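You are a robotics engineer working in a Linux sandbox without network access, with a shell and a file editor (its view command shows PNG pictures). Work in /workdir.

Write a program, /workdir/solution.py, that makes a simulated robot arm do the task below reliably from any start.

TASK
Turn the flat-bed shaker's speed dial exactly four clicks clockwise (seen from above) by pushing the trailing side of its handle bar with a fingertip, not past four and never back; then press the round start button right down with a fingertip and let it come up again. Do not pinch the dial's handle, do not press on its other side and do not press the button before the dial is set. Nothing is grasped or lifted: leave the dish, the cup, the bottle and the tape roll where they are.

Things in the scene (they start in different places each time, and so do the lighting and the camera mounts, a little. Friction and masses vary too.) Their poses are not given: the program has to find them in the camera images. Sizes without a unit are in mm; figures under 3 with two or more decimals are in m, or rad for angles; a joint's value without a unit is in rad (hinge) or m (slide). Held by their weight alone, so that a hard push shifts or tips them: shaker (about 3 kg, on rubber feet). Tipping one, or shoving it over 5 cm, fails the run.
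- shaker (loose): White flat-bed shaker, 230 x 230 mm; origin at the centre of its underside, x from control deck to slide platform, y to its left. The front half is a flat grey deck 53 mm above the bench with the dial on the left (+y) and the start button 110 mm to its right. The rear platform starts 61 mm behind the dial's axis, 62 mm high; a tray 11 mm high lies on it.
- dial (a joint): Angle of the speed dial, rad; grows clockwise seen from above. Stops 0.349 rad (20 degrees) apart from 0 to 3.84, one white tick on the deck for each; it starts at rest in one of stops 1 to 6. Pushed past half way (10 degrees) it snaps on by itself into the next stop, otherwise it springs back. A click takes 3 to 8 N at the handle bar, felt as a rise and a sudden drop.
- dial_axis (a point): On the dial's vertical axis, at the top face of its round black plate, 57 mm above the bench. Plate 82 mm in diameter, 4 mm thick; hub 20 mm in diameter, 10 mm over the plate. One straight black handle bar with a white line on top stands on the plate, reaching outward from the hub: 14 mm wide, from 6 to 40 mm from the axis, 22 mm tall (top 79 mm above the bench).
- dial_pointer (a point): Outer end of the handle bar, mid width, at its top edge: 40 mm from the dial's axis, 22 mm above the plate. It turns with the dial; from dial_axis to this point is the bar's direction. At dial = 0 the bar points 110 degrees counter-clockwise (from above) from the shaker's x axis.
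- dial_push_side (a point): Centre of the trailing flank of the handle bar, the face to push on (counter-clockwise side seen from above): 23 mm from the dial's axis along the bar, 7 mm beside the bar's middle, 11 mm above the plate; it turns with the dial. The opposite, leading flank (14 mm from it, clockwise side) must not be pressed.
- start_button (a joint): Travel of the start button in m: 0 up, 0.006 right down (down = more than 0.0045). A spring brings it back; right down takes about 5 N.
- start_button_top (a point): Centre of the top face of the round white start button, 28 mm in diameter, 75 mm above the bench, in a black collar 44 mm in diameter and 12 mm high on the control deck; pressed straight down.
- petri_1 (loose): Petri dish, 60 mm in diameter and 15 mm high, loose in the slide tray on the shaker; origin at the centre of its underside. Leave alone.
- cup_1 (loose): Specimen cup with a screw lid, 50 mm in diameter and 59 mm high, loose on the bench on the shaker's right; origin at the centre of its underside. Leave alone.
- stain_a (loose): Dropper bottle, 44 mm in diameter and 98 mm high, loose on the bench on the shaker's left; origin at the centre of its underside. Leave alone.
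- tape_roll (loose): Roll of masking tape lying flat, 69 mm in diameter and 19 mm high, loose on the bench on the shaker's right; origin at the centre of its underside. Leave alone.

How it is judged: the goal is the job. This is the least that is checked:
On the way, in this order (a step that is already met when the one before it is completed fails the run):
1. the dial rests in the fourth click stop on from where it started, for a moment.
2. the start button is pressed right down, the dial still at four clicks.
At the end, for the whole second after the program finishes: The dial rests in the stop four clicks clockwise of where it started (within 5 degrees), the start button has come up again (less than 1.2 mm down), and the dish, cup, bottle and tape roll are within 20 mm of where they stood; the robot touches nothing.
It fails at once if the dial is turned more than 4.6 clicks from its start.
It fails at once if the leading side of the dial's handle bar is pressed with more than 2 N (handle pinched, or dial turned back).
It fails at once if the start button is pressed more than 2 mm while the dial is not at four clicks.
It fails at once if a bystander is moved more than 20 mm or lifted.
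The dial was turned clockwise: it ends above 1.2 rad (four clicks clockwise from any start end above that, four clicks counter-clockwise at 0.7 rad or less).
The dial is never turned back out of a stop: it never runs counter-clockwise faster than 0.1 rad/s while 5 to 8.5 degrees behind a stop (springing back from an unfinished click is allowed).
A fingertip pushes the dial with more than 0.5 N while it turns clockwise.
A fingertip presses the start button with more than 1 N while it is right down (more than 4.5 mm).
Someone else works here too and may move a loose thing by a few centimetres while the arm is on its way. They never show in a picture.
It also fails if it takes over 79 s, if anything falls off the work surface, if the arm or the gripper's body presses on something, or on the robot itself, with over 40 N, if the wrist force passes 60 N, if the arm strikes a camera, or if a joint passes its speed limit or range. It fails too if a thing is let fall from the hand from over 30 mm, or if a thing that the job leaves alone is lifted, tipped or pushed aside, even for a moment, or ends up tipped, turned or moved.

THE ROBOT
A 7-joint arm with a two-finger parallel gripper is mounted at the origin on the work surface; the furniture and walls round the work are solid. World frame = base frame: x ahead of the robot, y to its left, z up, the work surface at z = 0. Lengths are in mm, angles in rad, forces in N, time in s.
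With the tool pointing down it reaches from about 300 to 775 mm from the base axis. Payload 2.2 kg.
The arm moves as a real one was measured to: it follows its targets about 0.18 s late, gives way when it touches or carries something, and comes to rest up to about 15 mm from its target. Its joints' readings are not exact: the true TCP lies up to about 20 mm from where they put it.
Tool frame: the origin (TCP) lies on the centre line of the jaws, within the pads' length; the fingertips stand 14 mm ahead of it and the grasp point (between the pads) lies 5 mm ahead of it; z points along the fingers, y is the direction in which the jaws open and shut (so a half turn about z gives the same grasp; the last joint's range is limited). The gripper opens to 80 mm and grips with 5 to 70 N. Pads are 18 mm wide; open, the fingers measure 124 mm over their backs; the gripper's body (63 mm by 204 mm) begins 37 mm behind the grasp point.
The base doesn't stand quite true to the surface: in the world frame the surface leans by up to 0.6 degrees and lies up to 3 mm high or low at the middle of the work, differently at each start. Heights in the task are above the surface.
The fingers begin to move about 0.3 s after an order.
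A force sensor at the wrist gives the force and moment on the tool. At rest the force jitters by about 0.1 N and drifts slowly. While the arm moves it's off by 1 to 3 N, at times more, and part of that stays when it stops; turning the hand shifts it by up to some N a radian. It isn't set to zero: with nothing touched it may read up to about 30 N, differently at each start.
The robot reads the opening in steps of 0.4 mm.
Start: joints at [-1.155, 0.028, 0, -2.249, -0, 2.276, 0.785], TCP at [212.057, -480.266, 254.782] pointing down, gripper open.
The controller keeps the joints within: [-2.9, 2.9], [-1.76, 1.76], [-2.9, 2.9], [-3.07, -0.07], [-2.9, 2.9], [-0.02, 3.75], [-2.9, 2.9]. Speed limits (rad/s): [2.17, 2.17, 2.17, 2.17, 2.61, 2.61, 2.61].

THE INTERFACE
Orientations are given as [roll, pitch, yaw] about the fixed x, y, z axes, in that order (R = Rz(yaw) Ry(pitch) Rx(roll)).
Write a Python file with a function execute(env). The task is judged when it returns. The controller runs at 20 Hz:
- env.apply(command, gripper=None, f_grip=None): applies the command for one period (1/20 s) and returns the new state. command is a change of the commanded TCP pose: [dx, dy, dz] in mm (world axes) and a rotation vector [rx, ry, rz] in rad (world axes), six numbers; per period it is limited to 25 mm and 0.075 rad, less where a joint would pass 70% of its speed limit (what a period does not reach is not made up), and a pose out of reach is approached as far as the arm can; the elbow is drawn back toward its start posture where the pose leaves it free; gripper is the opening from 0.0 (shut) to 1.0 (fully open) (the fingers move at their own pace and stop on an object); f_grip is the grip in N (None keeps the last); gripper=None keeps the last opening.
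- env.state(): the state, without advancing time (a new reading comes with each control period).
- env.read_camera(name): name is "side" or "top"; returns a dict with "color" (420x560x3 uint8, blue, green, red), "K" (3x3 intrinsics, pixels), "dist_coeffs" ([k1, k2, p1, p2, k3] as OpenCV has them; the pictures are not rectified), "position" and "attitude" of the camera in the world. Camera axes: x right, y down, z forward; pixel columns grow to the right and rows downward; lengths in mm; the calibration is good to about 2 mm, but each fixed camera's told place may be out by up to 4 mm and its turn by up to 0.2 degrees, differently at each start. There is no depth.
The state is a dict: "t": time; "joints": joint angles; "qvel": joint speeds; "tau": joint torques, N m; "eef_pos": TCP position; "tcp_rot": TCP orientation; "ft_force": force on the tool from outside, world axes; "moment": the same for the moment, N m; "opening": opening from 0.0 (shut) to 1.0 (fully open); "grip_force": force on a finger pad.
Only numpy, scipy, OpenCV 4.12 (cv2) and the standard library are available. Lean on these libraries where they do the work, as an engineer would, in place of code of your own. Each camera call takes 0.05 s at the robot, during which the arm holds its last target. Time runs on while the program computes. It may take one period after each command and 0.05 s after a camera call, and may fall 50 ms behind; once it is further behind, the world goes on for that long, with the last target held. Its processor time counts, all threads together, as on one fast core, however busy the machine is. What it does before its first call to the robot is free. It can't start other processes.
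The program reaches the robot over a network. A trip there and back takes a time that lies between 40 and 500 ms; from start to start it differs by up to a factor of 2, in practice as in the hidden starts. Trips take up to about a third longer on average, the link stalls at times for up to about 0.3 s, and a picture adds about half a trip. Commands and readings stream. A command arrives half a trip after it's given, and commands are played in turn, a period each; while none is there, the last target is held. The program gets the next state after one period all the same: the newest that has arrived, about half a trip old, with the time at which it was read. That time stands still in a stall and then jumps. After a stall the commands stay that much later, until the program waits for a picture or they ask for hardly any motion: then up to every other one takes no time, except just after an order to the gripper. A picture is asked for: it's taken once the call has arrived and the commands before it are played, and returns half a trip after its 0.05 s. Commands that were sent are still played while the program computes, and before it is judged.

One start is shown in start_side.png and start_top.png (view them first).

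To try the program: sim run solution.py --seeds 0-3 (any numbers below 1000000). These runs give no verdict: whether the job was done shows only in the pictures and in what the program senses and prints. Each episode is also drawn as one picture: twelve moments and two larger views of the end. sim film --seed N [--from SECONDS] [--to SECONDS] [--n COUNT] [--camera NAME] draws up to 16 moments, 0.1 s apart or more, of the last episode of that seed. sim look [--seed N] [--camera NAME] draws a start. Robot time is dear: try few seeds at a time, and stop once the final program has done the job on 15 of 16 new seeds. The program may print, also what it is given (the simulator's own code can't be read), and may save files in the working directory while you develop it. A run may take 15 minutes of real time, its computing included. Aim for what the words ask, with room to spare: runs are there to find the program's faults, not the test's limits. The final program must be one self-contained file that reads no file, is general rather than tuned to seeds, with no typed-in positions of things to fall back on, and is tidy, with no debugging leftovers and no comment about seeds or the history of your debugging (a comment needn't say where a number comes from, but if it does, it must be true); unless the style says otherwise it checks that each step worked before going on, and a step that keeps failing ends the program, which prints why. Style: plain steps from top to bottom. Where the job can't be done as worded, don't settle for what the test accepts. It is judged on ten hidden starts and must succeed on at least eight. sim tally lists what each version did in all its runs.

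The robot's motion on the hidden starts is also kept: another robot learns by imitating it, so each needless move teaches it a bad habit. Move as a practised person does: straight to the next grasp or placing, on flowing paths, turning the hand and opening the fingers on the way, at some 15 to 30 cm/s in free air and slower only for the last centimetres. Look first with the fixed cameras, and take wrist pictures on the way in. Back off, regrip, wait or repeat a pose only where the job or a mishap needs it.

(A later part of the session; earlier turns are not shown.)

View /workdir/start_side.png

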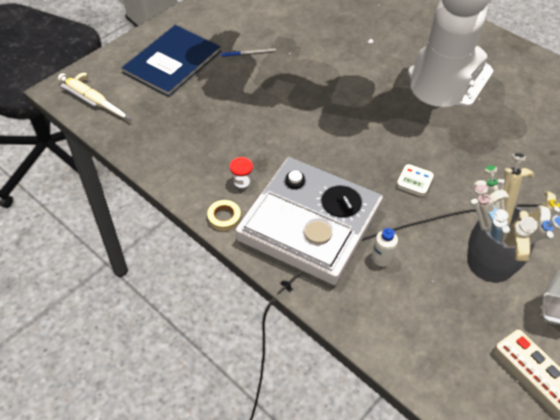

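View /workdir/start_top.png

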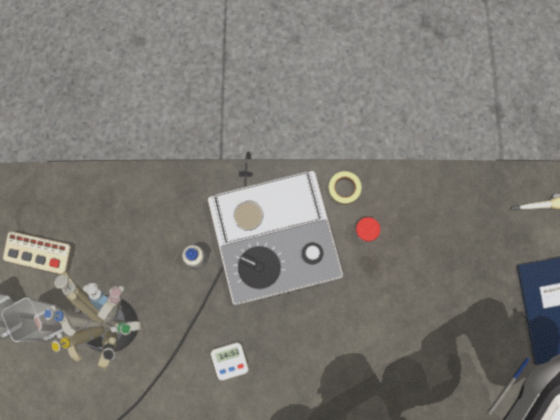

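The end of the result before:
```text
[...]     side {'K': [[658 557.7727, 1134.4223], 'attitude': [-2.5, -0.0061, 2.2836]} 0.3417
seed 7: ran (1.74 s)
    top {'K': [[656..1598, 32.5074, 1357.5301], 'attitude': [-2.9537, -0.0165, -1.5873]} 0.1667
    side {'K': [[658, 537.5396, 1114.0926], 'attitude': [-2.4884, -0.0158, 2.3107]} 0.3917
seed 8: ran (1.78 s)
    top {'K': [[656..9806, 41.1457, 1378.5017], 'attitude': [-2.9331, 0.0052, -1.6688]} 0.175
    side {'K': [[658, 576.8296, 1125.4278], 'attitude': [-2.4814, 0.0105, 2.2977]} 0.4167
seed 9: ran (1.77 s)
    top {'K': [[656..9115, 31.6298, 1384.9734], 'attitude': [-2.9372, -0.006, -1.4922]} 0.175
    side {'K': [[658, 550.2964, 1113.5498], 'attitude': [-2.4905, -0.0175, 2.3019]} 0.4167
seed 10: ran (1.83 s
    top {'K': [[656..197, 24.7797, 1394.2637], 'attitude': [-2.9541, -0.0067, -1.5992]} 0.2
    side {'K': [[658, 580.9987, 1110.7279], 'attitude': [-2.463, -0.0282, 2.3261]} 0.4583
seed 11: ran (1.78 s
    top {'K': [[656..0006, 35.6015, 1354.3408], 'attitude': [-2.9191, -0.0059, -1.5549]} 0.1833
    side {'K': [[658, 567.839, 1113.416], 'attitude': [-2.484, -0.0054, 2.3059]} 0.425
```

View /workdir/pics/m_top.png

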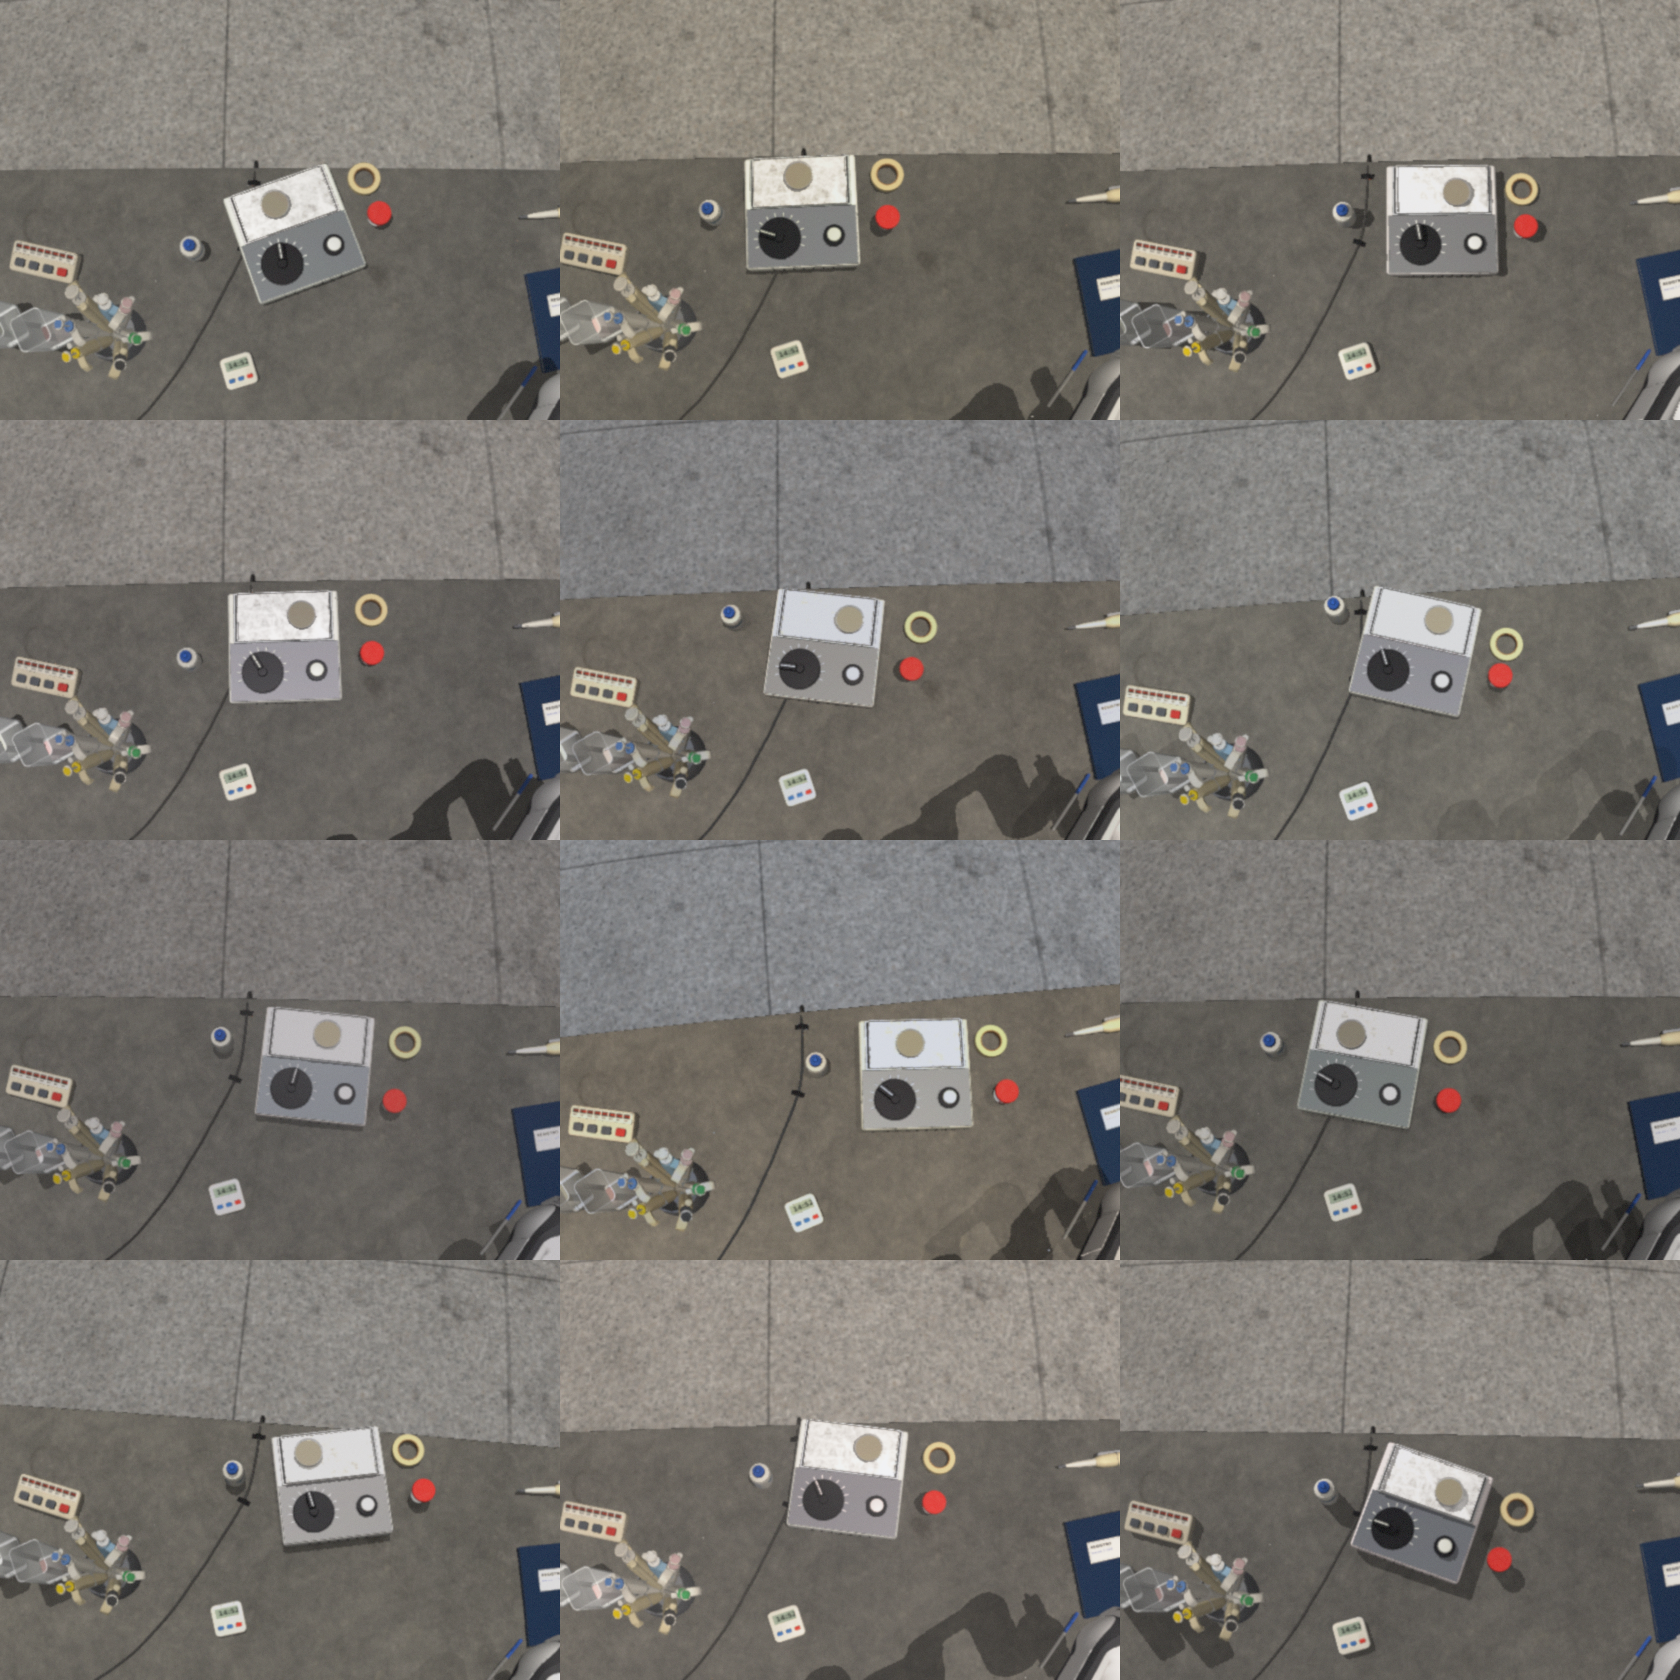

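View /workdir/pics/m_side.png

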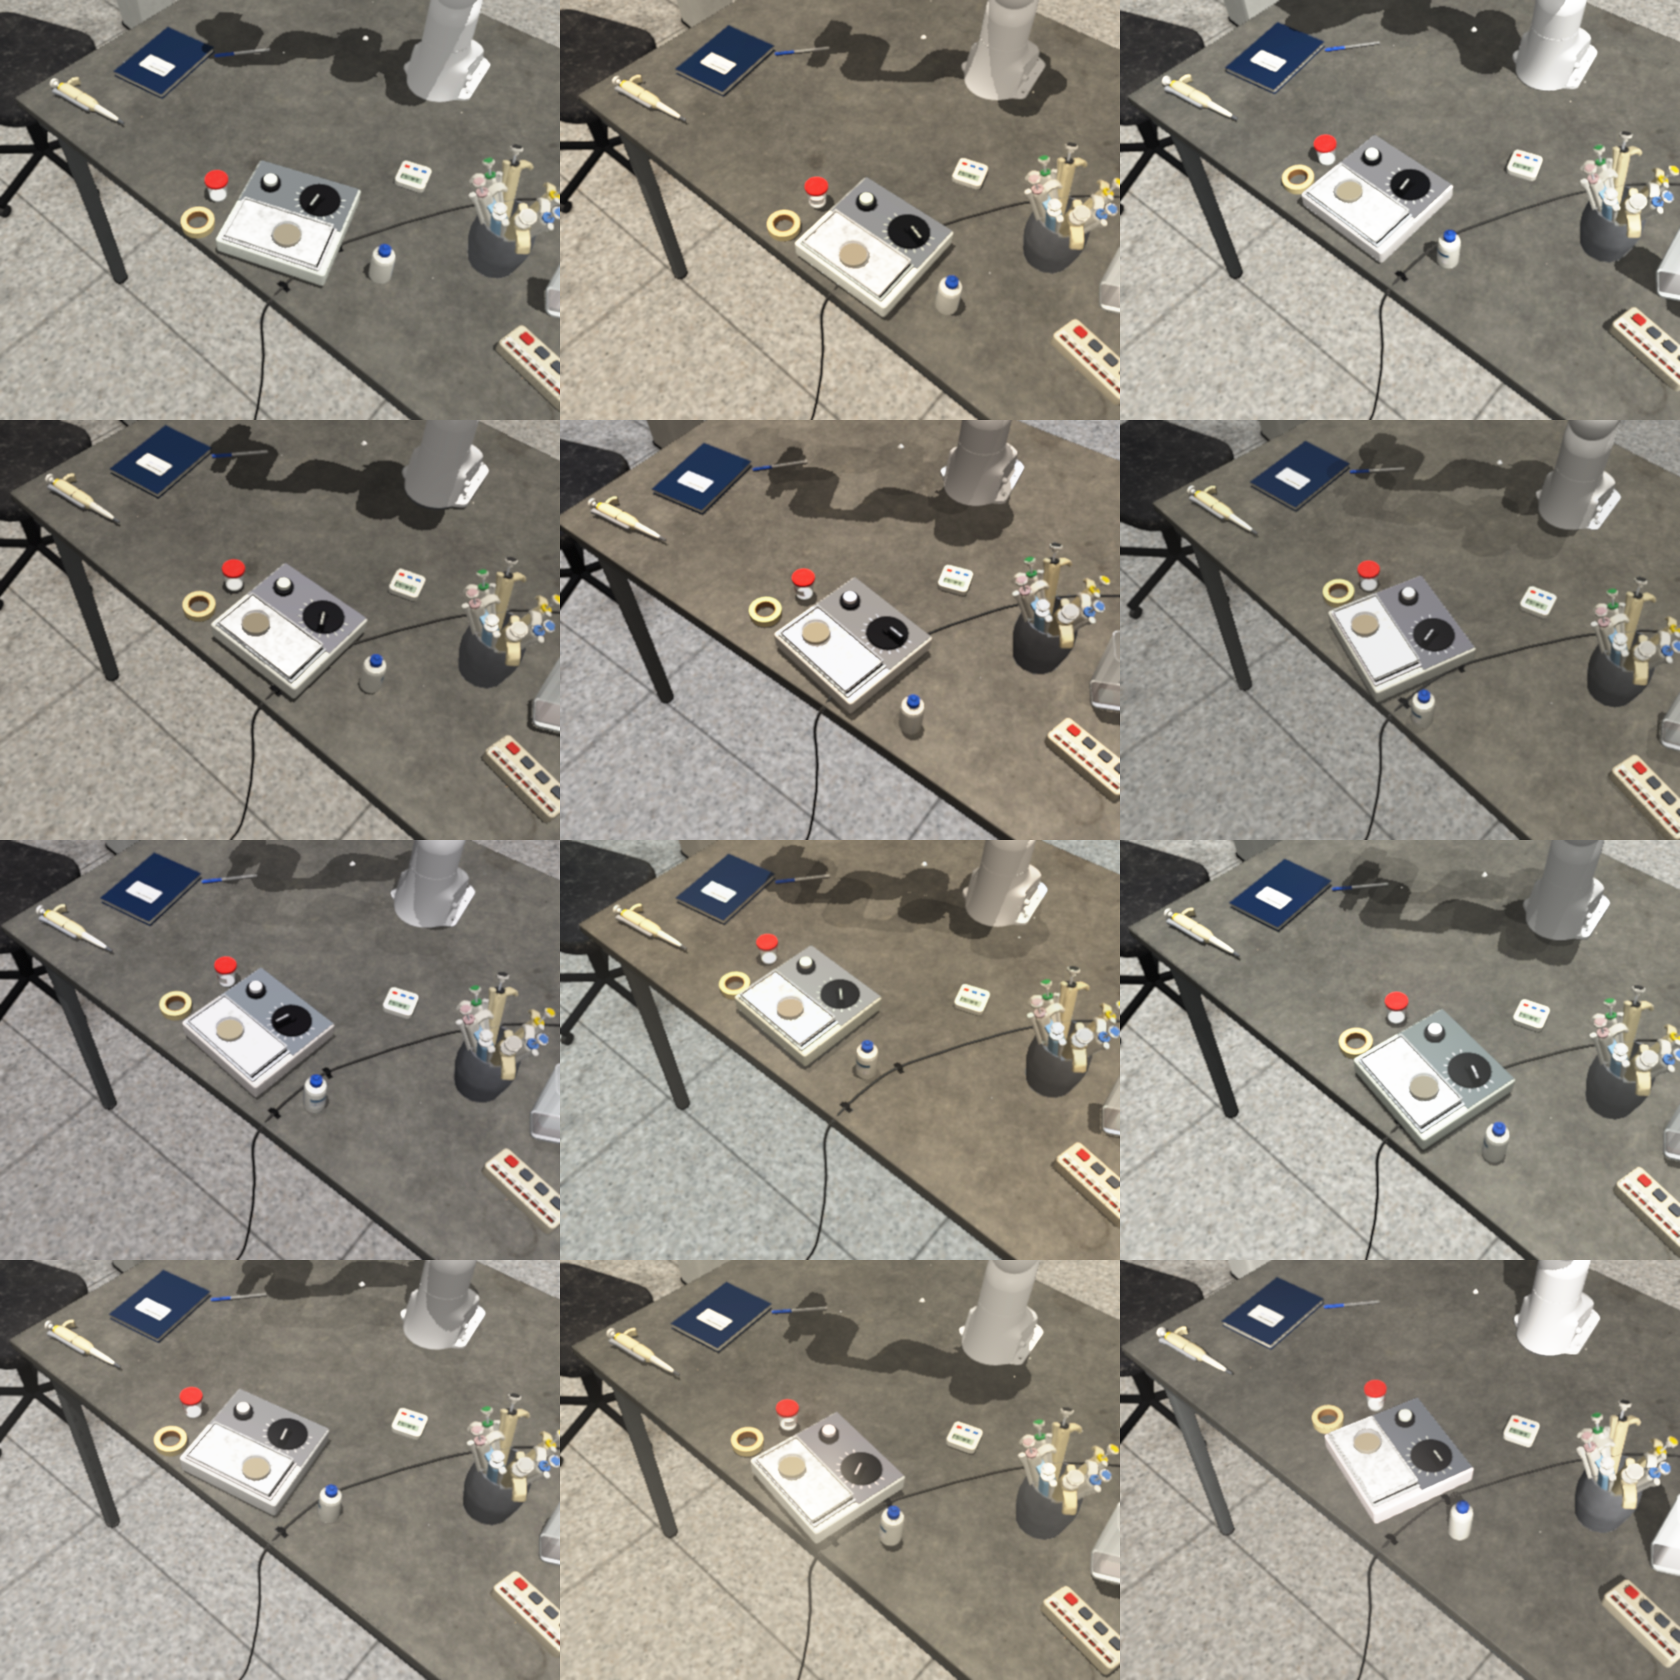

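```bash
cd /workdir; cat > vis.py <<'E'
import cv2, numpy as np
from scipy.spatial.transform import Rotation
from scipy.optimize import least_squares
from scipy.ndimage import map_coordinates
PLATE_Z,PLATE_R,BAR_Z,BUTTON_Z=57.,41.,79.,75.
class View:
    def __init__(s,shot):
        s.color=shot['color']; s.grey=cv2.cvtColor(s.color,cv2.COLOR_BGR2GRAY).astype(np.float32)
        s.K=np.array(shot['K'],float); s.dist=np.array(shot['dist_coeffs'],float)
        s.pos=np.array(shot['position'],float); s.R=Rotation.from_euler('xyz',shot['attitude']).as_matrix()
    def project(s,p):
        c=(np.asarray(p,float)-s.pos)@s.R
        n=c[...,:2]/c[...,2:]
        n=n*(1+s.dist[0]*(n**2).sum(-1,keepdims=True))
        return n*[s.K[0,0],s.K[1,1]]+s.K[:2,2]
    def sample(s,p):
        uv=s.project(p)
        return map_coordinates(s.grey,[uv[...,1],uv[...,0]],order=1,mode='nearest')
    def plan(s,c,z,half,step):
        g=np.arange(-half,half+1e-6,step)
        X,Y=np.meshgrid(c[0]+g,c[1]+g,indexing='ij')
        P=np.dstack([X,Y,np.full_like(X,z)])
        return P,s.sample(P)
    def on_plane(s,uv,z):
        n=cv2.undistortPoints(np.array(uv,float).reshape(1,1,2),s.K,s.dist).ravel()
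        d=s.R@[n[0],n[1],1]
        return s.pos+d*(z-s.pos[2])/d[2]
def ring(c,r,a,z):
    r,a=np.broadcast_arrays(r,a)
    return np.stack([c[0]+r*np.cos(a),c[1]+r*np.sin(a),np.full(r.shape,z)],-1)
def template(step,levels):
    n=int(levels[-1][0]/step); g=np.arange(-n,n+1)*step; r=np.hypot(*np.meshgrid(g,g))
    t=np.zeros(r.shape,np.float32)
    for rad,v in levels[::-1]: t[r<=rad]=v
    return t,(r<=levels[-1][0]).astype(np.float32),n
def match(v,c,z,half,step,levels):
    t,m,n=template(step,levels)
    P,im=v.plan(c,z,half+n*step,step)
    sc=np.nan_to_num(cv2.matchTemplate(im,t,cv2.TM_CCOEFF_NORMED,mask=m),posinf=0,neginf=0)
    return P[n:n+sc.shape[0],n:n+sc.shape[1]],sc
def fit_circle(v,c,R,z,sign,reach):
    a=np.linspace(0,2*np.pi,72,endpoint=False); r=np.arange(R-reach,R+reach+.01,.5)
    for _ in range(2):
        g=sign*np.gradient(v.sample(ring(c,r[None],a[:,None],z)),axis=1)
        w=np.clip(g-.6*g.max(1,keepdims=True),0,None)+1e-9
        e=ring(c,(w*r).sum(1)/w.sum(1),a,z)[:,:2]
        f=least_squares(lambda x:np.hypot(*(e-x[:2]).T)-x[2],[*c[:2],R],loss='cauchy',f_scale=.5)
        c=f.x[:2]
    return c,f.x[2],np.mean(abs(f.fun)<1)
def find_dial(v,c,half):
    P,sc=match(v,c,PLATE_Z,half,3.,[(41,0),(52,1)])
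    i=np.unravel_index(sc.argmax(),sc.shape)
    return fit_circle(v,P[i],PLATE_R,PLATE_Z,1,6),sc.max()
def find_button(v,dial):
    P,sc=match(v,dial,BUTTON_Z,120,2.,[(14,1),(20,0)])
    sc[abs(np.hypot(*(P[...,:2]-dial).transpose(2,0,1))-110)>6]=-1
    i=np.unravel_index(sc.argmax(),sc.shape)
    return fit_circle(v,P[i],14,BUTTON_Z,-1,4),sc.max()
def bar_angle(v,dial):
    a=np.radians(np.arange(-180,180,1.)); r=np.arange(12,36.)
    line=ring(dial,r[None],a[:,None],BAR_Z); side=np.stack([-np.sin(a),np.cos(a),0*a],-1)[:,None]*5
    sc=(v.sample(line)-np.maximum(v.sample(line+side),v.sample(line-side))).mean(1)
    w=np.clip(sc-.5*sc.max(),0,None)
    return np.angle((w*np.exp(1j*a)).sum()),sc.max()
if __name__=='__main__':
    import glob,pickle
    rows=[]
    for f in sorted(glob.glob('data/g_*')):
        d=pickle.load(open(f,'rb')); row=[]
        for n in('top','side'):
            v=View(d[n]); (c,r,q),s=find_dial(v,(550,0),250); (b,rb,qb),sb=find_button(v,c); a,sa=bar_angle(v,c)
            yaw=np.arctan2(*(c-b)[::-1])-np.pi/2
            print(n,c.round(1),'r%.1f q%.2f s%.2f'%(r,q,s),b.round(1),'r%.1f q%.2f s%.2f'%(rb,qb,sb),'d%.1f yaw%.1f bar%.1f s%.0f stop %.2f'%(np.hypot(*(c-b)),np.degrees(yaw),np.degrees(a),sa,(110-np.degrees(a-yaw))/20))
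            row.append(v.plan(c,BAR_Z,70,.5)[1][::-1,::-1])
        rows.append(np.hstack(row))
    cv2.imwrite('pics/d.png',np.vstack([np.hstack(rows[i:i+3]) for i in range(0,12,3)]))
E
python3 vis.py
```

View /workdir/pics/d.png

```text
top [517.6  51.5] r43.1 q0.97 s0.84 [554.8 -52.2] r14.0 q1.00 s0.92 d110.2 yaw19.7 bar9.3 s100 stop 6.02
side [514.1  55.8] r42.7 q0.96 s0.86 [551.4 -47.2] r14.8 q0.90 s0.85 d109.6 yaw19.9 bar6.3 s110 stop 6.18
top [541.2 158.6] r42.8 q0.96 s0.88 [544.7  48.8] r13.8 q1.00 s0.93 d109.9 yaw1.8 bar70.1 s99 stop 2.09
side [546.  154.8] r42.9 q1.00 s0.87 [548.8  44.5] r14.7 q1.00 s0.85 d110.3 yaw1.5 bar75.0 s103 stop 1.82
top [537.5   3.2] r42.9 q0.96 s0.87 [ 535.  -106.6] r14.0 q1.00 s0.93 d109.8 yaw-1.3 bar7.8 s98 stop 5.04
side [546.6  10.7] r42.2 q1.00 s0.89 [544.9 -97.1] r15.3 q0.60 s0.79 d107.8 yaw-0.9 bar4.6 s111 stop 5.23
top [521.4  81. ] r43.0 q0.96 s0.88 [523.4 -28.5] r13.5 q1.00 s0.93 d109.5 yaw1.0 bar31.2 s95 stop 3.99
side [525.5  86.6] r42.6 q0.99 s0.89 [525.9 -23.6] r14.0 q0.99 s0.86 d110.2 yaw0.2 bar30.9 s116 stop 3.97
top [541.2 125.6] r42.8 q0.99 s0.89 [524.8  16.9] r13.7 q1.00 s0.92 d109.9 yaw-8.6 bar79.8 s83 stop 1.08
side [544.4 126.3] r42.6 q1.00 s0.87 [527.6  17.3] r14.4 q1.00 s0.84 d110.3 yaw-8.7 bar87.2 s96 stop 0.70
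top [554.   62.1] r42.8 q0.94 s0.89 [522.3 -42.9] r13.8 q1.00 s0.92 d109.7 yaw-16.8 bar12.9 s93 stop 4.01
side [560.1  60. ] r43.1 q1.00 s0.84 [527.9 -45.9] r14.0 q0.90 s0.86 d110.7 yaw-16.9 bar10.2 s93 stop 4.14
top [526.4  10.4] r43.2 q0.97 s0.89 [517.1 -99.4] r13.7 q1.00 s0.92 d110.2 yaw-4.8 bar-14.6 s61 stop 5.99
side [528.1  17.2] r42.7 q1.00 s0.89 [517.6 -92.8] r14.3 q0.86 s0.83 d110.4 yaw-5.4 bar-20.9 s81 stop 6.27
top [509.1 -67.7] r42.9 q1.00 s0.90 [ 500.9 -177.4] r13.8 q1.00 s0.93 d110.0 yaw-4.3 bar44.4 s84 stop 3.07
side [508.9 -71.9] r43.1 q1.00 s0.86 [ 499.4 -182.8] r14.6 q0.78 s0.81 d111.3 yaw-4.9 bar46.2 s94 stop 2.94
top [535.8 149.9] r43.3 q0.96 s0.85 [515.1  41.7] r13.7 q1.00 s0.93 d110.2 yaw-10.8 bar58.1 s83 stop 2.06
side [535. 150.] r43.1 q1.00 s0.83 [513.5  41.6] r14.7 q0.99 s0.86 d110.5 yaw-11.2 bar62.6 s103 stop 1.81
top [536.3 -15.7] r42.8 q0.97 s0.90 [ 557.7 -123.6] r13.7 q1.00 s0.92 d110.0 yaw11.2 bar20.1 s89 stop 5.05
side [537.3 -12.1] r42.8 q1.00 s0.87 [ 558.4 -120.2] r14.6 q0.86 s0.82 d110.1 yaw11.1 bar19.0 s111 stop 5.10
top [552.6  58.3] r43.1 q0.96 s0.87 [535.7 -50.4] r13.8 q1.00 s0.91 d110.0 yaw-8.8 bar20.5 s92 stop 4.03
side [552.7  61.8] r43.2 q1.00 s0.83 [535.6 -47.5] r14.8 q0.93 s0.86 d110.6 yaw-8.9 bar19.1 s95 stop 4.10
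top [508.9  58.8] r42.7 q0.97 s0.85 [473.7 -44.4] r14.1 q1.00 s0.91 d109.1 yaw-18.9 bar70.3 s100 stop 1.04
side [523.9  60.3] r43.0 q1.00 s0.83 [489.9 -42.7] r16.1 q0.56 s0.80 d108.5 yaw-18.3 bar75.7 s82 stop 0.80
[ WARN:0@2.890] global loadsave.cpp:1063 imwrite_ Unsupported depth image for selected encoder is fallbacked to CV_8U.
```

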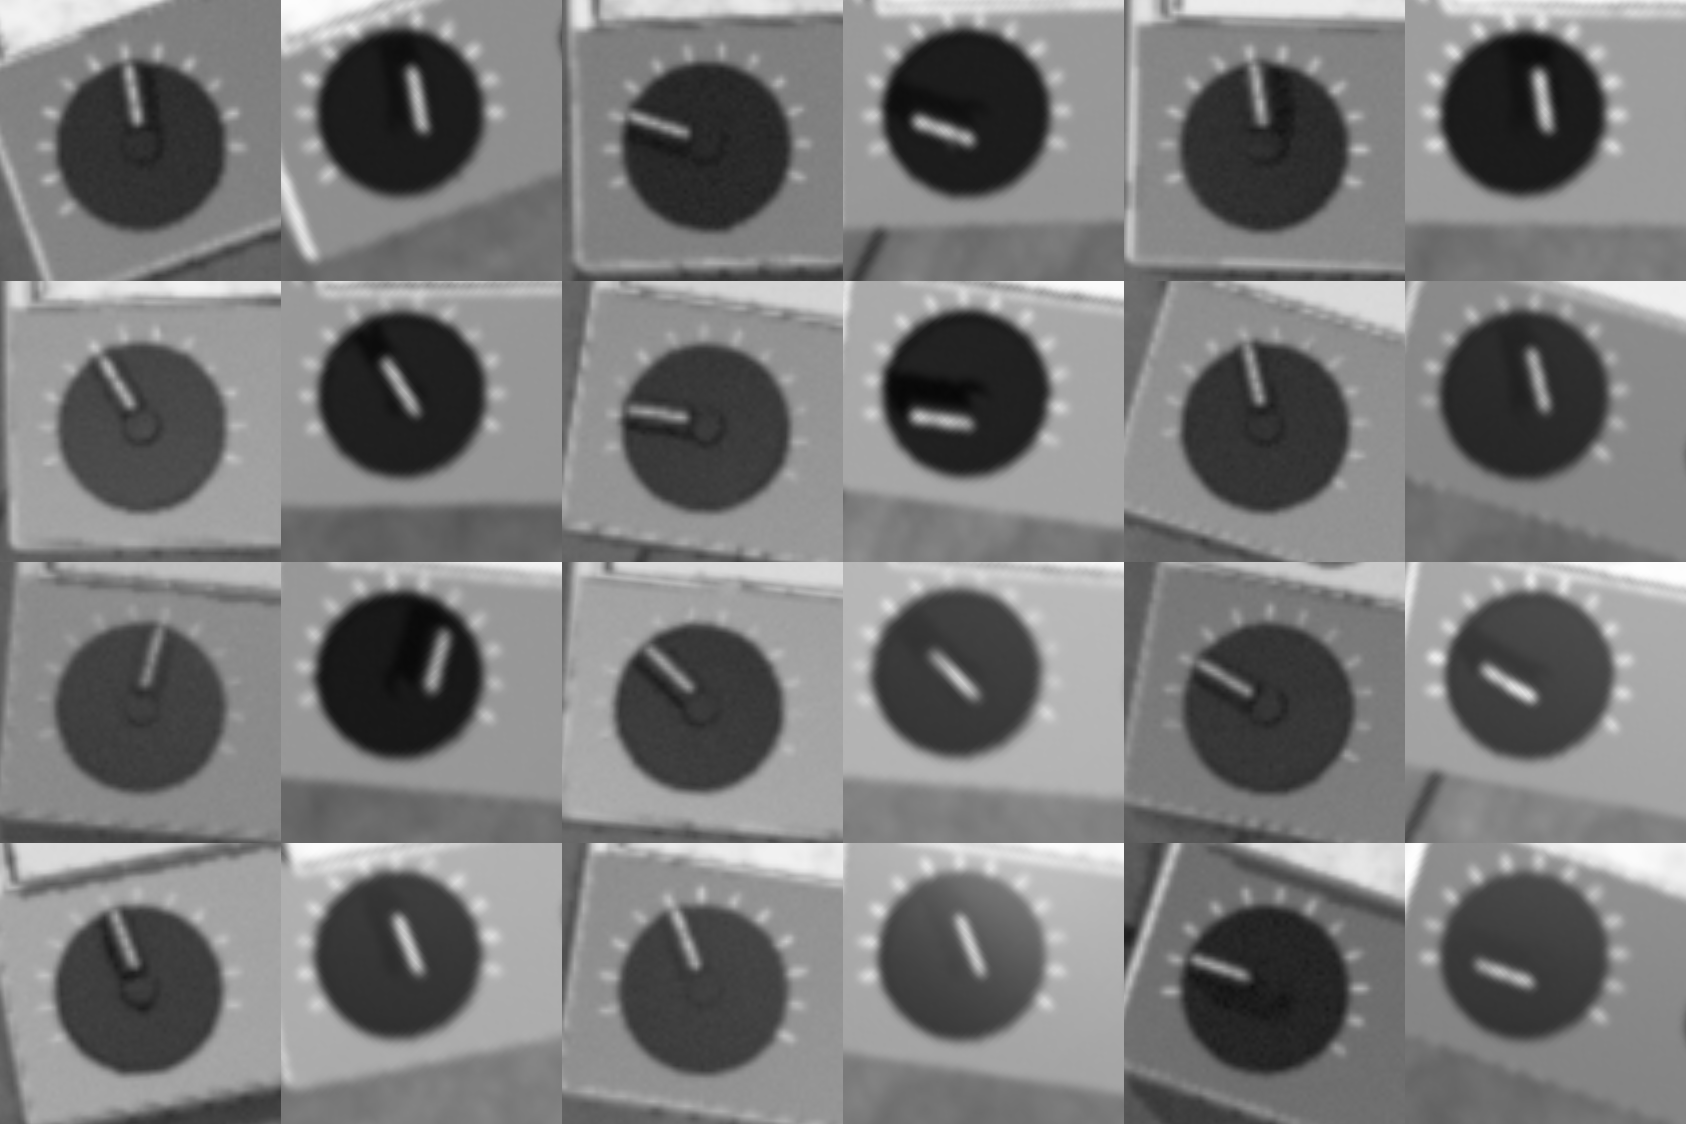

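```bash
cd /workdir; cat > explore_tail.py <<'E'
import pickle,time
class Arm:
    def __init__(s,env):
        s.env=env; st=env.state(); s.p=np.array(st['eef_pos']); s.R=Rotation.from_euler('xyz',st['tcp_rot']); s.log=[]; s.st=st
    def step(s,p,R=None,**k):
        R=s.R if R is None else R
        s.st=s.env.apply(np.r_[p-s.p,(R*s.R.inv()).as_rotvec()],**k); s.p=np.array(p,float); s.R=R
        s.log.append((s.p.copy(),R.as_rotvec(),s.st)); return s.st
    def move(s,p,R,T,**k):
        p0,R0=s.p.copy(),s.R; w=(R*R0.inv()).as_rotvec(); n=int(T*20)
        for i in range(1,n+1):
            u=i/n; u=u*u*(3-2*u); s.step(p0+(p-p0)*u,Rotation.from_rotvec(w*u)*R0,**k); k={}
    def hold(s,T):
        for i in range(int(T*20)): s.step(s.p)
def execute(env):
    top,side=View(env.read_camera('top')),View(env.read_camera('side'))
    (c,_,_),_=find_dial(top,(550,0),250); (b,_,_),_=find_button(top,c)
    arm=Arm(env); shots=[]
    az=np.arctan2(*(side.pos[:2]-c)[::-1])
    def ori(az,tilt): return Rotation.from_euler('z',az)*Rotation.from_euler('y',-tilt)*Rotation.from_euler('x',np.pi)
    def snap():
        arm.hold(.8); d={n:env.read_camera(n) for n in('side','top')}; d['state']=arm.step(arm.p); d['cmd']=arm.p; shots.append(d)
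        print(np.round(d['state']['eef_pos']-arm.p,1),np.round((Rotation.from_euler('xyz',d['state']['tcp_rot'])*arm.R.inv()).as_rotvec(),3),d['state']['ft_force'].round(1))
    P=np.r_[c,135.]
    arm.move(P,ori(az,0),3.5,gripper=0.,f_grip=40); snap()
    arm.move(P,ori(az,.35),1.5); snap()
    arm.move(P,ori(az+.9,.6),2); snap()
    P=np.r_[b,135.]
    arm.move(P,ori(az,.2),2); snap()
    Q=np.r_[(c+b)/2+[-35,0]+.1*(b-c),135.]
    arm.move(Q,ori(az,0),1.5); arm.hold(.5); f0=arm.st['ft_force'][2]
    while arm.st['ft_force'][2]-f0<8 and arm.p[2]>30: arm.step(arm.p-[0,0,.75])
    snap()
    arm.move(Q,arm.R,1); arm.hold(.5)
    for d in([30,0,0],[0,30,0],[-30,0,0],[0,-30,0]):
        for i in range(30): arm.step(arm.p+np.array(d)/30)
        arm.hold(.7)
    pickle.dump((shots,arm.log,c,b),open('data/e_%d.pkl'%int(time.time()*1000),'wb'))
E
(sed '/^if __name__/,$d' vis.py; cat explore_tail.py) > ex.py; sim run ex.py --seeds 0
```

```text
seed 0: ran (33.88 s)
  peaks (forces smoothed over 0.04 s; joint_speed as a share of its limit): {'wrist_N': 12.37, 'joint_speed': 0.36}
  printed:
    [-5.   0.2  0.3] [-0.013 -0.005 -0.017] [-0.5  2.3 -7.9]
    [3.5 2.2 0.3] [ 0.003  0.012 -0.01 ] [-0.1  2.7 -8.5]
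    [-4.1  0.1 -0.8] [-0.023  0.008 -0.017] [ 0.6  1.1 -8.4]
    [-3.4  1.9 -3.9] [0.009 0.005 0.01 ] [-0.7  2.4 -7.9]
    [-0.2  1.3 16. ] [0.014 0.005 0.004] [-5.5  2.5  3.5]
seed 0 drawn, picture: /workdir/pics/film_13_0.png
1 run
```

View /workdir/pics/film_13_0.png

```bash
cd /workdir; python3 -c "import matplotlib; print(matplotlib.__version__)"; cat > v1.py <<'E'
from vis import *
import pickle,glob
shots,log,c,b=pickle.load(open(sorted(glob.glob('data/e_*'))[-1],'rb'))
rows=[]
for n in('side','top'):
    row=[]
    for d in shots:
        v=View(d[n]); st=d['state']; R=Rotation.from_euler('xyz',st['tcp_rot']).as_matrix(); tip=st['eef_pos']+14*R[:,2]
        uv=v.project(tip); S=3; H=70
        M=np.array([[S,0,-S*(uv[0]-H)],[0,S,-S*(uv[1]-H)]]); im=cv2.warpAffine(v.color,M,(2*H*S,2*H*S),flags=cv2.INTER_CUBIC)
        cv2.circle(im,(H*S,H*S),2,(0,0,255),-1); row.append(im)
    rows.append(np.vstack(row))
cv2.imwrite('pics/d.png',np.vstack([np.hstack([r[i*420:i*420+420] for i in range(5)]) for r in rows]))
for i,(p,r,s) in enumerate(log):
    if i>330 and i%3==0: print(i,round(s['t'],2),p.round(1),(s['eef_pos']-p).round(1),s['ft_force'].round(1))
E
python3 v1.py
```

View /workdir/pics/d.png

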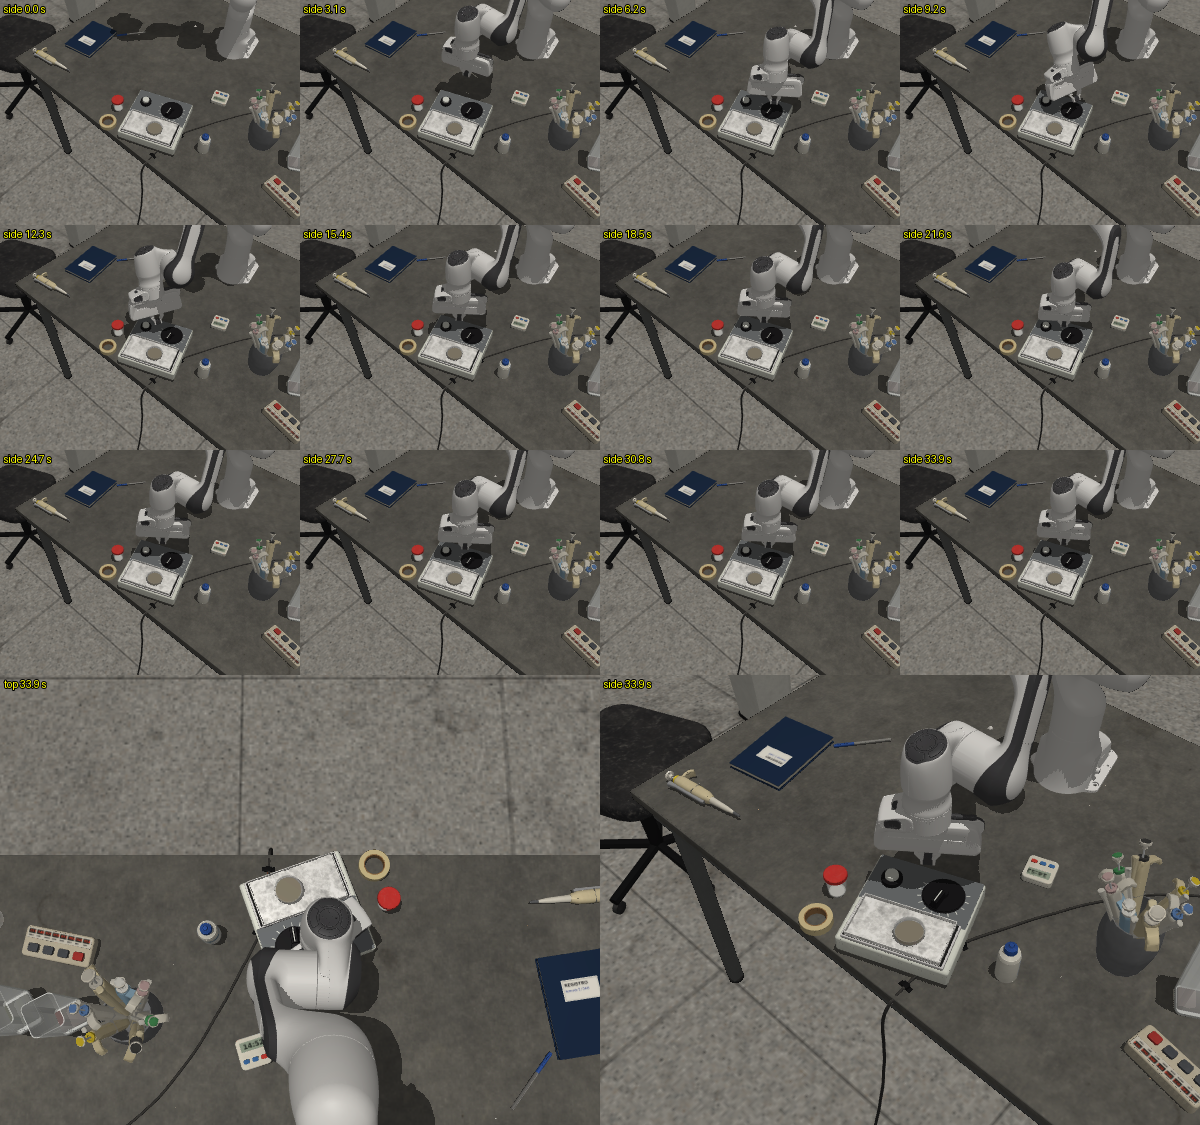

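```text
333 18.4 [504.9 -10.7 100.5] [2.1 1.4 7. ] [-0.2  2.1 -7.5]
336 18.55 [504.9 -10.7  98.2] [2.  1.5 6.9] [-0.5  2.4 -7.1]
339 18.7 [504.9 -10.7  96. ] [1.9 1.5 6.9] [-0.3  2.2 -7.8]
342 18.85 [504.9 -10.7  93.8] [1.7 1.5 6.9] [-0.5  2.5 -7.8]
345 19.0 [504.9 -10.7  91.5] [1.6 1.4 6.9] [-0.4  1.6 -7.8]
348 19.15 [504.9 -10.7  89.2] [1.4 1.4 6.9] [-0.3  2.  -7.5]
351 19.3 [504.9 -10.7  87. ] [1.3 1.4 6.9] [-0.9  2.4 -7.7]
354 19.45 [504.9 -10.7  84.8] [1.1 1.4 6.9] [-0.5  2.5 -7.6]
357 19.6 [504.9 -10.7  82.5] [0.9 1.4 6.9] [ 0.2  2.8 -7.8]
360 19.75 [504.9 -10.7  80.2] [0.7 1.3 6.9] [-0.6  2.3 -7.4]
363 19.9 [504.9 -10.7  78. ] [0.5 1.3 6.9] [-0.8  2.1 -7.5]
366 20.05 [504.9 -10.7  75.8] [0.3 1.3 6.9] [-0.5  2.3 -7.8]
369 20.2 [504.9 -10.7  73.5] [0.  1.3 6.9] [-0.3  2.2 -7.4]
372 20.35 [504.9 -10.7  71.2] [-0.2  1.3  6.9] [-0.5  2.  -7.7]
375 20.5 [504.9 -10.7  69. ] [-0.2  1.3  8.7] [-3.4  2.1 -2.1]
378 20.65 [504.9 -10.7  66.8] [-0.2  1.3 11. ] [-3.2  2.2 -2. ]
381 20.8 [504.9 -10.7  64.5] [-0.2  1.3 13.2] [-3.3  2.2 -1.5]
384 20.95 [504.9 -10.7  62.2] [-0.2  1.3 15.4] [-4.1  2.3  0.2]
387 21.1 [504.9 -10.7  61.5] [-0.2  1.3 16.1] [-4.8  2.3  2. ]
390 21.25 [504.9 -10.7  61.5] [-0.2  1.3 16.1] [-5.5  2.3  3.5]
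393 21.4 [504.9 -10.7  61.5] [-0.2  1.3 16.1] [-5.5  2.5  3.6]
396 21.55 [504.9 -10.7  61.5] [-0.2  1.3 16.1] [-5.7  2.5  3.5]
399 21.7 [504.9 -10.7  61.5] [-0.2  1.3 16.1] [-5.6  2.4  3.4]
402 22.19 [504.9 -10.7  61.5] [-0.2  1.3 16. ] [-5.5  2.5  3.5]
405 22.34 [504.9 -10.7  66. ] [-0.2  1.3 11.6] [-5.5  2.5  3.5]
408 22.49 [504.9 -10.7  77.4] [-0.2  1.3  0.2] [-5.6  2.5  3.5]
411 22.64 [504.9 -10.7  92.8] [ -0.1   1.3 -15. ] [-4.8  2.3 -2.3]
414 22.79 [504.9 -10.7 109.1] [  0.6   1.3 -30. ] [-0.3  2.5 -8.5]
417 22.94 [504.9 -10.7 123.5] [  2.7   1.3 -35.4] [-1.   3.1 -7.9]
420 23.09 [504.9 -10.7 132.9] [  4.4   1.4 -28.6] [-1.2  2.3 -7.7]
423 23.24 [504.9 -10.7 135. ] [  5.4   1.4 -14.6] [-0.9  2.3 -7. ]
426 23.39 [504.9 -10.7 135. ] [ 5.6  1.5 -5. ] [-0.4  2.4 -7.1]
429 23.54 [504.9 -10.7 135. ] [ 5.6  1.5 -3.1] [-0.3  2.6 -7.9]
432 23.69 [504.9 -10.7 135. ] [ 5.4  1.5 -3.2] [-0.6  2.1 -7.7]
435 23.84 [507.9 -10.7 135. ] [ 2.3  1.5 -3.2] [-0.3  2.2 -7.6]
438 23.99 [510.9 -10.7 135. ] [-0.6  1.5 -3.2] [-0.4  2.2 -7.8]
441 24.14 [513.9 -10.7 135. ] [-3.6  1.5 -3.2] [-0.3  2.2 -7.8]
444 24.29 [516.9 -10.7 135. ] [-6.5  1.5 -3.1] [-0.3  2.  -7.9]
447 24.44 [519.9 -10.7 135. ] [-8.3  1.5 -2.1] [-0.9  1.7 -7.5]
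450 24.59 [522.9 -10.7 135. ] [-9.3  1.5 -0.4] [-0.2  2.7 -7.1]
453 24.74 [525.9 -10.7 135. ] [-10.    1.4   1.3] [-1.3  2.  -7.7]
456 24.89 [528.9 -10.7 135. ] [-10.5   1.4   2. ] [-0.7  2.5 -8. ]
459 25.04 [531.9 -10.7 135. ] [-10.6   1.4   2. ] [-0.4  1.9 -8.2]
462 25.19 [534.9 -10.7 135. ] [-10.7   1.4   1.8] [-0.4  2.  -8. ]
465 25.34 [534.9 -10.7 135. ] [-7.7  1.4  1.7] [-1.   2.3 -7.8]
468 25.49 [534.9 -10.7 135. ] [-5.4  1.3  1.5] [ 0.   2.5 -7.4]
471 25.64 [534.9 -10.7 135. ] [-4.8  1.3  1.2] [-0.5  2.3 -7.5]
474 25.79 [534.9 -10.7 135. ] [-4.7  1.3  1.1] [-0.4  2.2 -7.3]
477 25.94 [534.9  -9.7 135. ] [-4.7  0.4  1.1] [-0.4  2.2 -7.4]
480 26.09 [534.9  -6.7 135. ] [-4.7 -2.6  1.1] [-0.4  1.9 -7.3]
483 26.24 [534.9  -3.7 135. ] [-4.7 -4.2  1.2] [-0.8  1.9 -7.5]
486 26.39 [534.9  -0.7 135. ] [-4.7 -4.4  1.1] [-0.2  1.4 -7.6]
489 26.54 [534.9   2.3 135. ] [-4.6 -4.3  1.1] [-0.3  2.4 -7.9]
492 26.69 [534.9   5.3 135. ] [-4.7 -4.5  1.1] [-0.6  2.5 -7.9]
495 26.84 [534.9   8.3 135. ] [-4.7 -4.8  1.1] [-1.1  1.9 -7.7]
498 26.92 [534.9  11.3 135. ] [-4.7 -6.4  1.1] [-0.5  2.3 -8. ]
501 27.14 [534.9  14.3 135. ] [-4.7 -5.6  1.1] [-0.1  2.1 -7.9]
504 27.29 [534.9  17.3 135. ] [-4.7 -7.8  1.1] [-0.   2.4 -8. ]
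507 27.44 [534.9  19.3 135. ] [-4.7 -8.7  1.2] [-0.2  2.1 -7.5]
510 27.59 [534.9  19.3 135. ] [-4.7 -6.   1.2] [-0.5  2.8 -7.5]
513 27.74 [534.9  19.3 135. ] [-4.8 -2.8  1.2] [-0.6  2.1 -7.8]
516 27.89 [534.9  19.3 135. ] [-4.8 -0.6  1.3] [-0.5  2.5 -7.7]
519 28.04 [534.9  19.3 135. ] [-4.8 -0.2  1.2] [-0.7  2.2 -7.5]
522 28.19 [532.9  19.3 135. ] [-2.8 -0.3  1.3] [-0.8  2.2 -7.6]
525 28.34 [529.9  19.3 135. ] [ 0.2 -0.3  1.2] [-0.7  2.3 -7.5]
528 28.49 [526.9  19.3 135. ] [ 3.1 -0.3  1.2] [-0.5  2.2 -7.7]
531 28.64 [523.9  19.3 135. ] [ 6.  -0.2  1.2] [-0.4  2.2 -7.7]
534 28.79 [520.9  19.3 135. ] [ 8.8 -0.2  1. ] [-0.3  2.4 -7.5]
537 28.94 [517.9  19.3 135. ] [10.8 -0.1  0.3] [-0.   2.4 -7.1]
540 29.09 [514.9  19.3 135. ] [11.6 -0.  -1.4] [ 0.2  2.  -7.5]
543 29.24 [511.9  19.3 135. ] [12.2  0.  -3.2] [-0.3  1.7 -8. ]
546 29.39 [508.9  19.3 135. ] [12.8  0.1 -4.8] [-0.7  2.4 -7.9]
549 29.54 [505.9  19.3 135. ] [13.1  0.1 -5.3] [-0.7  3.  -8. ]
552 29.69 [504.9  19.3 135. ] [11.   0.1 -5.1] [-0.1  2.3 -8.4]
555 29.84 [504.9  19.3 135. ] [ 8.3  0.1 -4.8] [-0.4  2.6 -7.7]
558 29.99 [504.9  19.3 135. ] [ 7.1  0.1 -4.4] [-0.4  2.7 -7.7]
561 30.14 [504.9  19.3 135. ] [ 6.9  0.2 -4.3] [-0.3  2.3 -7.4]
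564 30.15 [504.9  19.3 135. ] [ 6.9  0.2 -4.3] [-0.3  2.3 -7.4]
567 30.44 [504.9  16.3 135. ] [ 6.9  3.2 -4.3] [-0.1  2.3 -7.5]
570 30.59 [504.9  13.3 135. ] [ 6.9  6.2 -4.4] [-0.1  2.4 -7.5]
573 30.74 [504.9  10.3 135. ] [ 6.8  8.8 -4.4] [-0.6  3.  -7.4]
576 30.89 [504.9   7.3 135. ] [ 6.9  9.9 -4.4] [-0.7  2.2 -7.3]
579 31.04 [504.9   4.3 135. ] [ 6.9 10.4 -4.5] [-0.2  2.2 -8. ]
582 31.19 [504.9   1.3 135. ] [ 6.9 11.1 -4.5] [-0.2  2.5 -7.6]
585 31.34 [504.9  -1.7 135. ] [ 6.9 11.6 -4.5] [-0.5  2.3 -7.4]
588 31.49 [504.9  -4.7 135. ] [ 7.  11.8 -4.4] [-0.8  2.3 -7.3]
591 31.64 [504.9  -7.7 135. ] [ 7.  12.  -4.5] [-0.6  2.7 -7.2]
594 31.79 [504.9 -10.7 135. ] [ 6.9 12.2 -4.5] [-0.1  2.8 -7.7]
597 31.94 [504.9 -10.7 135. ] [ 7.   9.3 -4.5] [-0.3  2.3 -7.9]
600 32.09 [504.9 -10.7 135. ] [ 7.   6.5 -4.4] [-0.3  2.4 -7.8]
603 32.24 [504.9 -10.7 135. ] [ 7.   5.6 -4.4] [-0.4  2.4 -7.7]
606 32.39 [504.9 -10.7 135. ] [ 7.   5.6 -4.4] [-0.5  2.5 -7.5]
Traceback (most recent call last):
  File "<string>", line 1, in <module>
    import matplotlib; print(matplotlib.__version__)
    ^^^^^^^^^^^^^^^^^
ModuleNotFoundError: No module named 'matplotlib'
```

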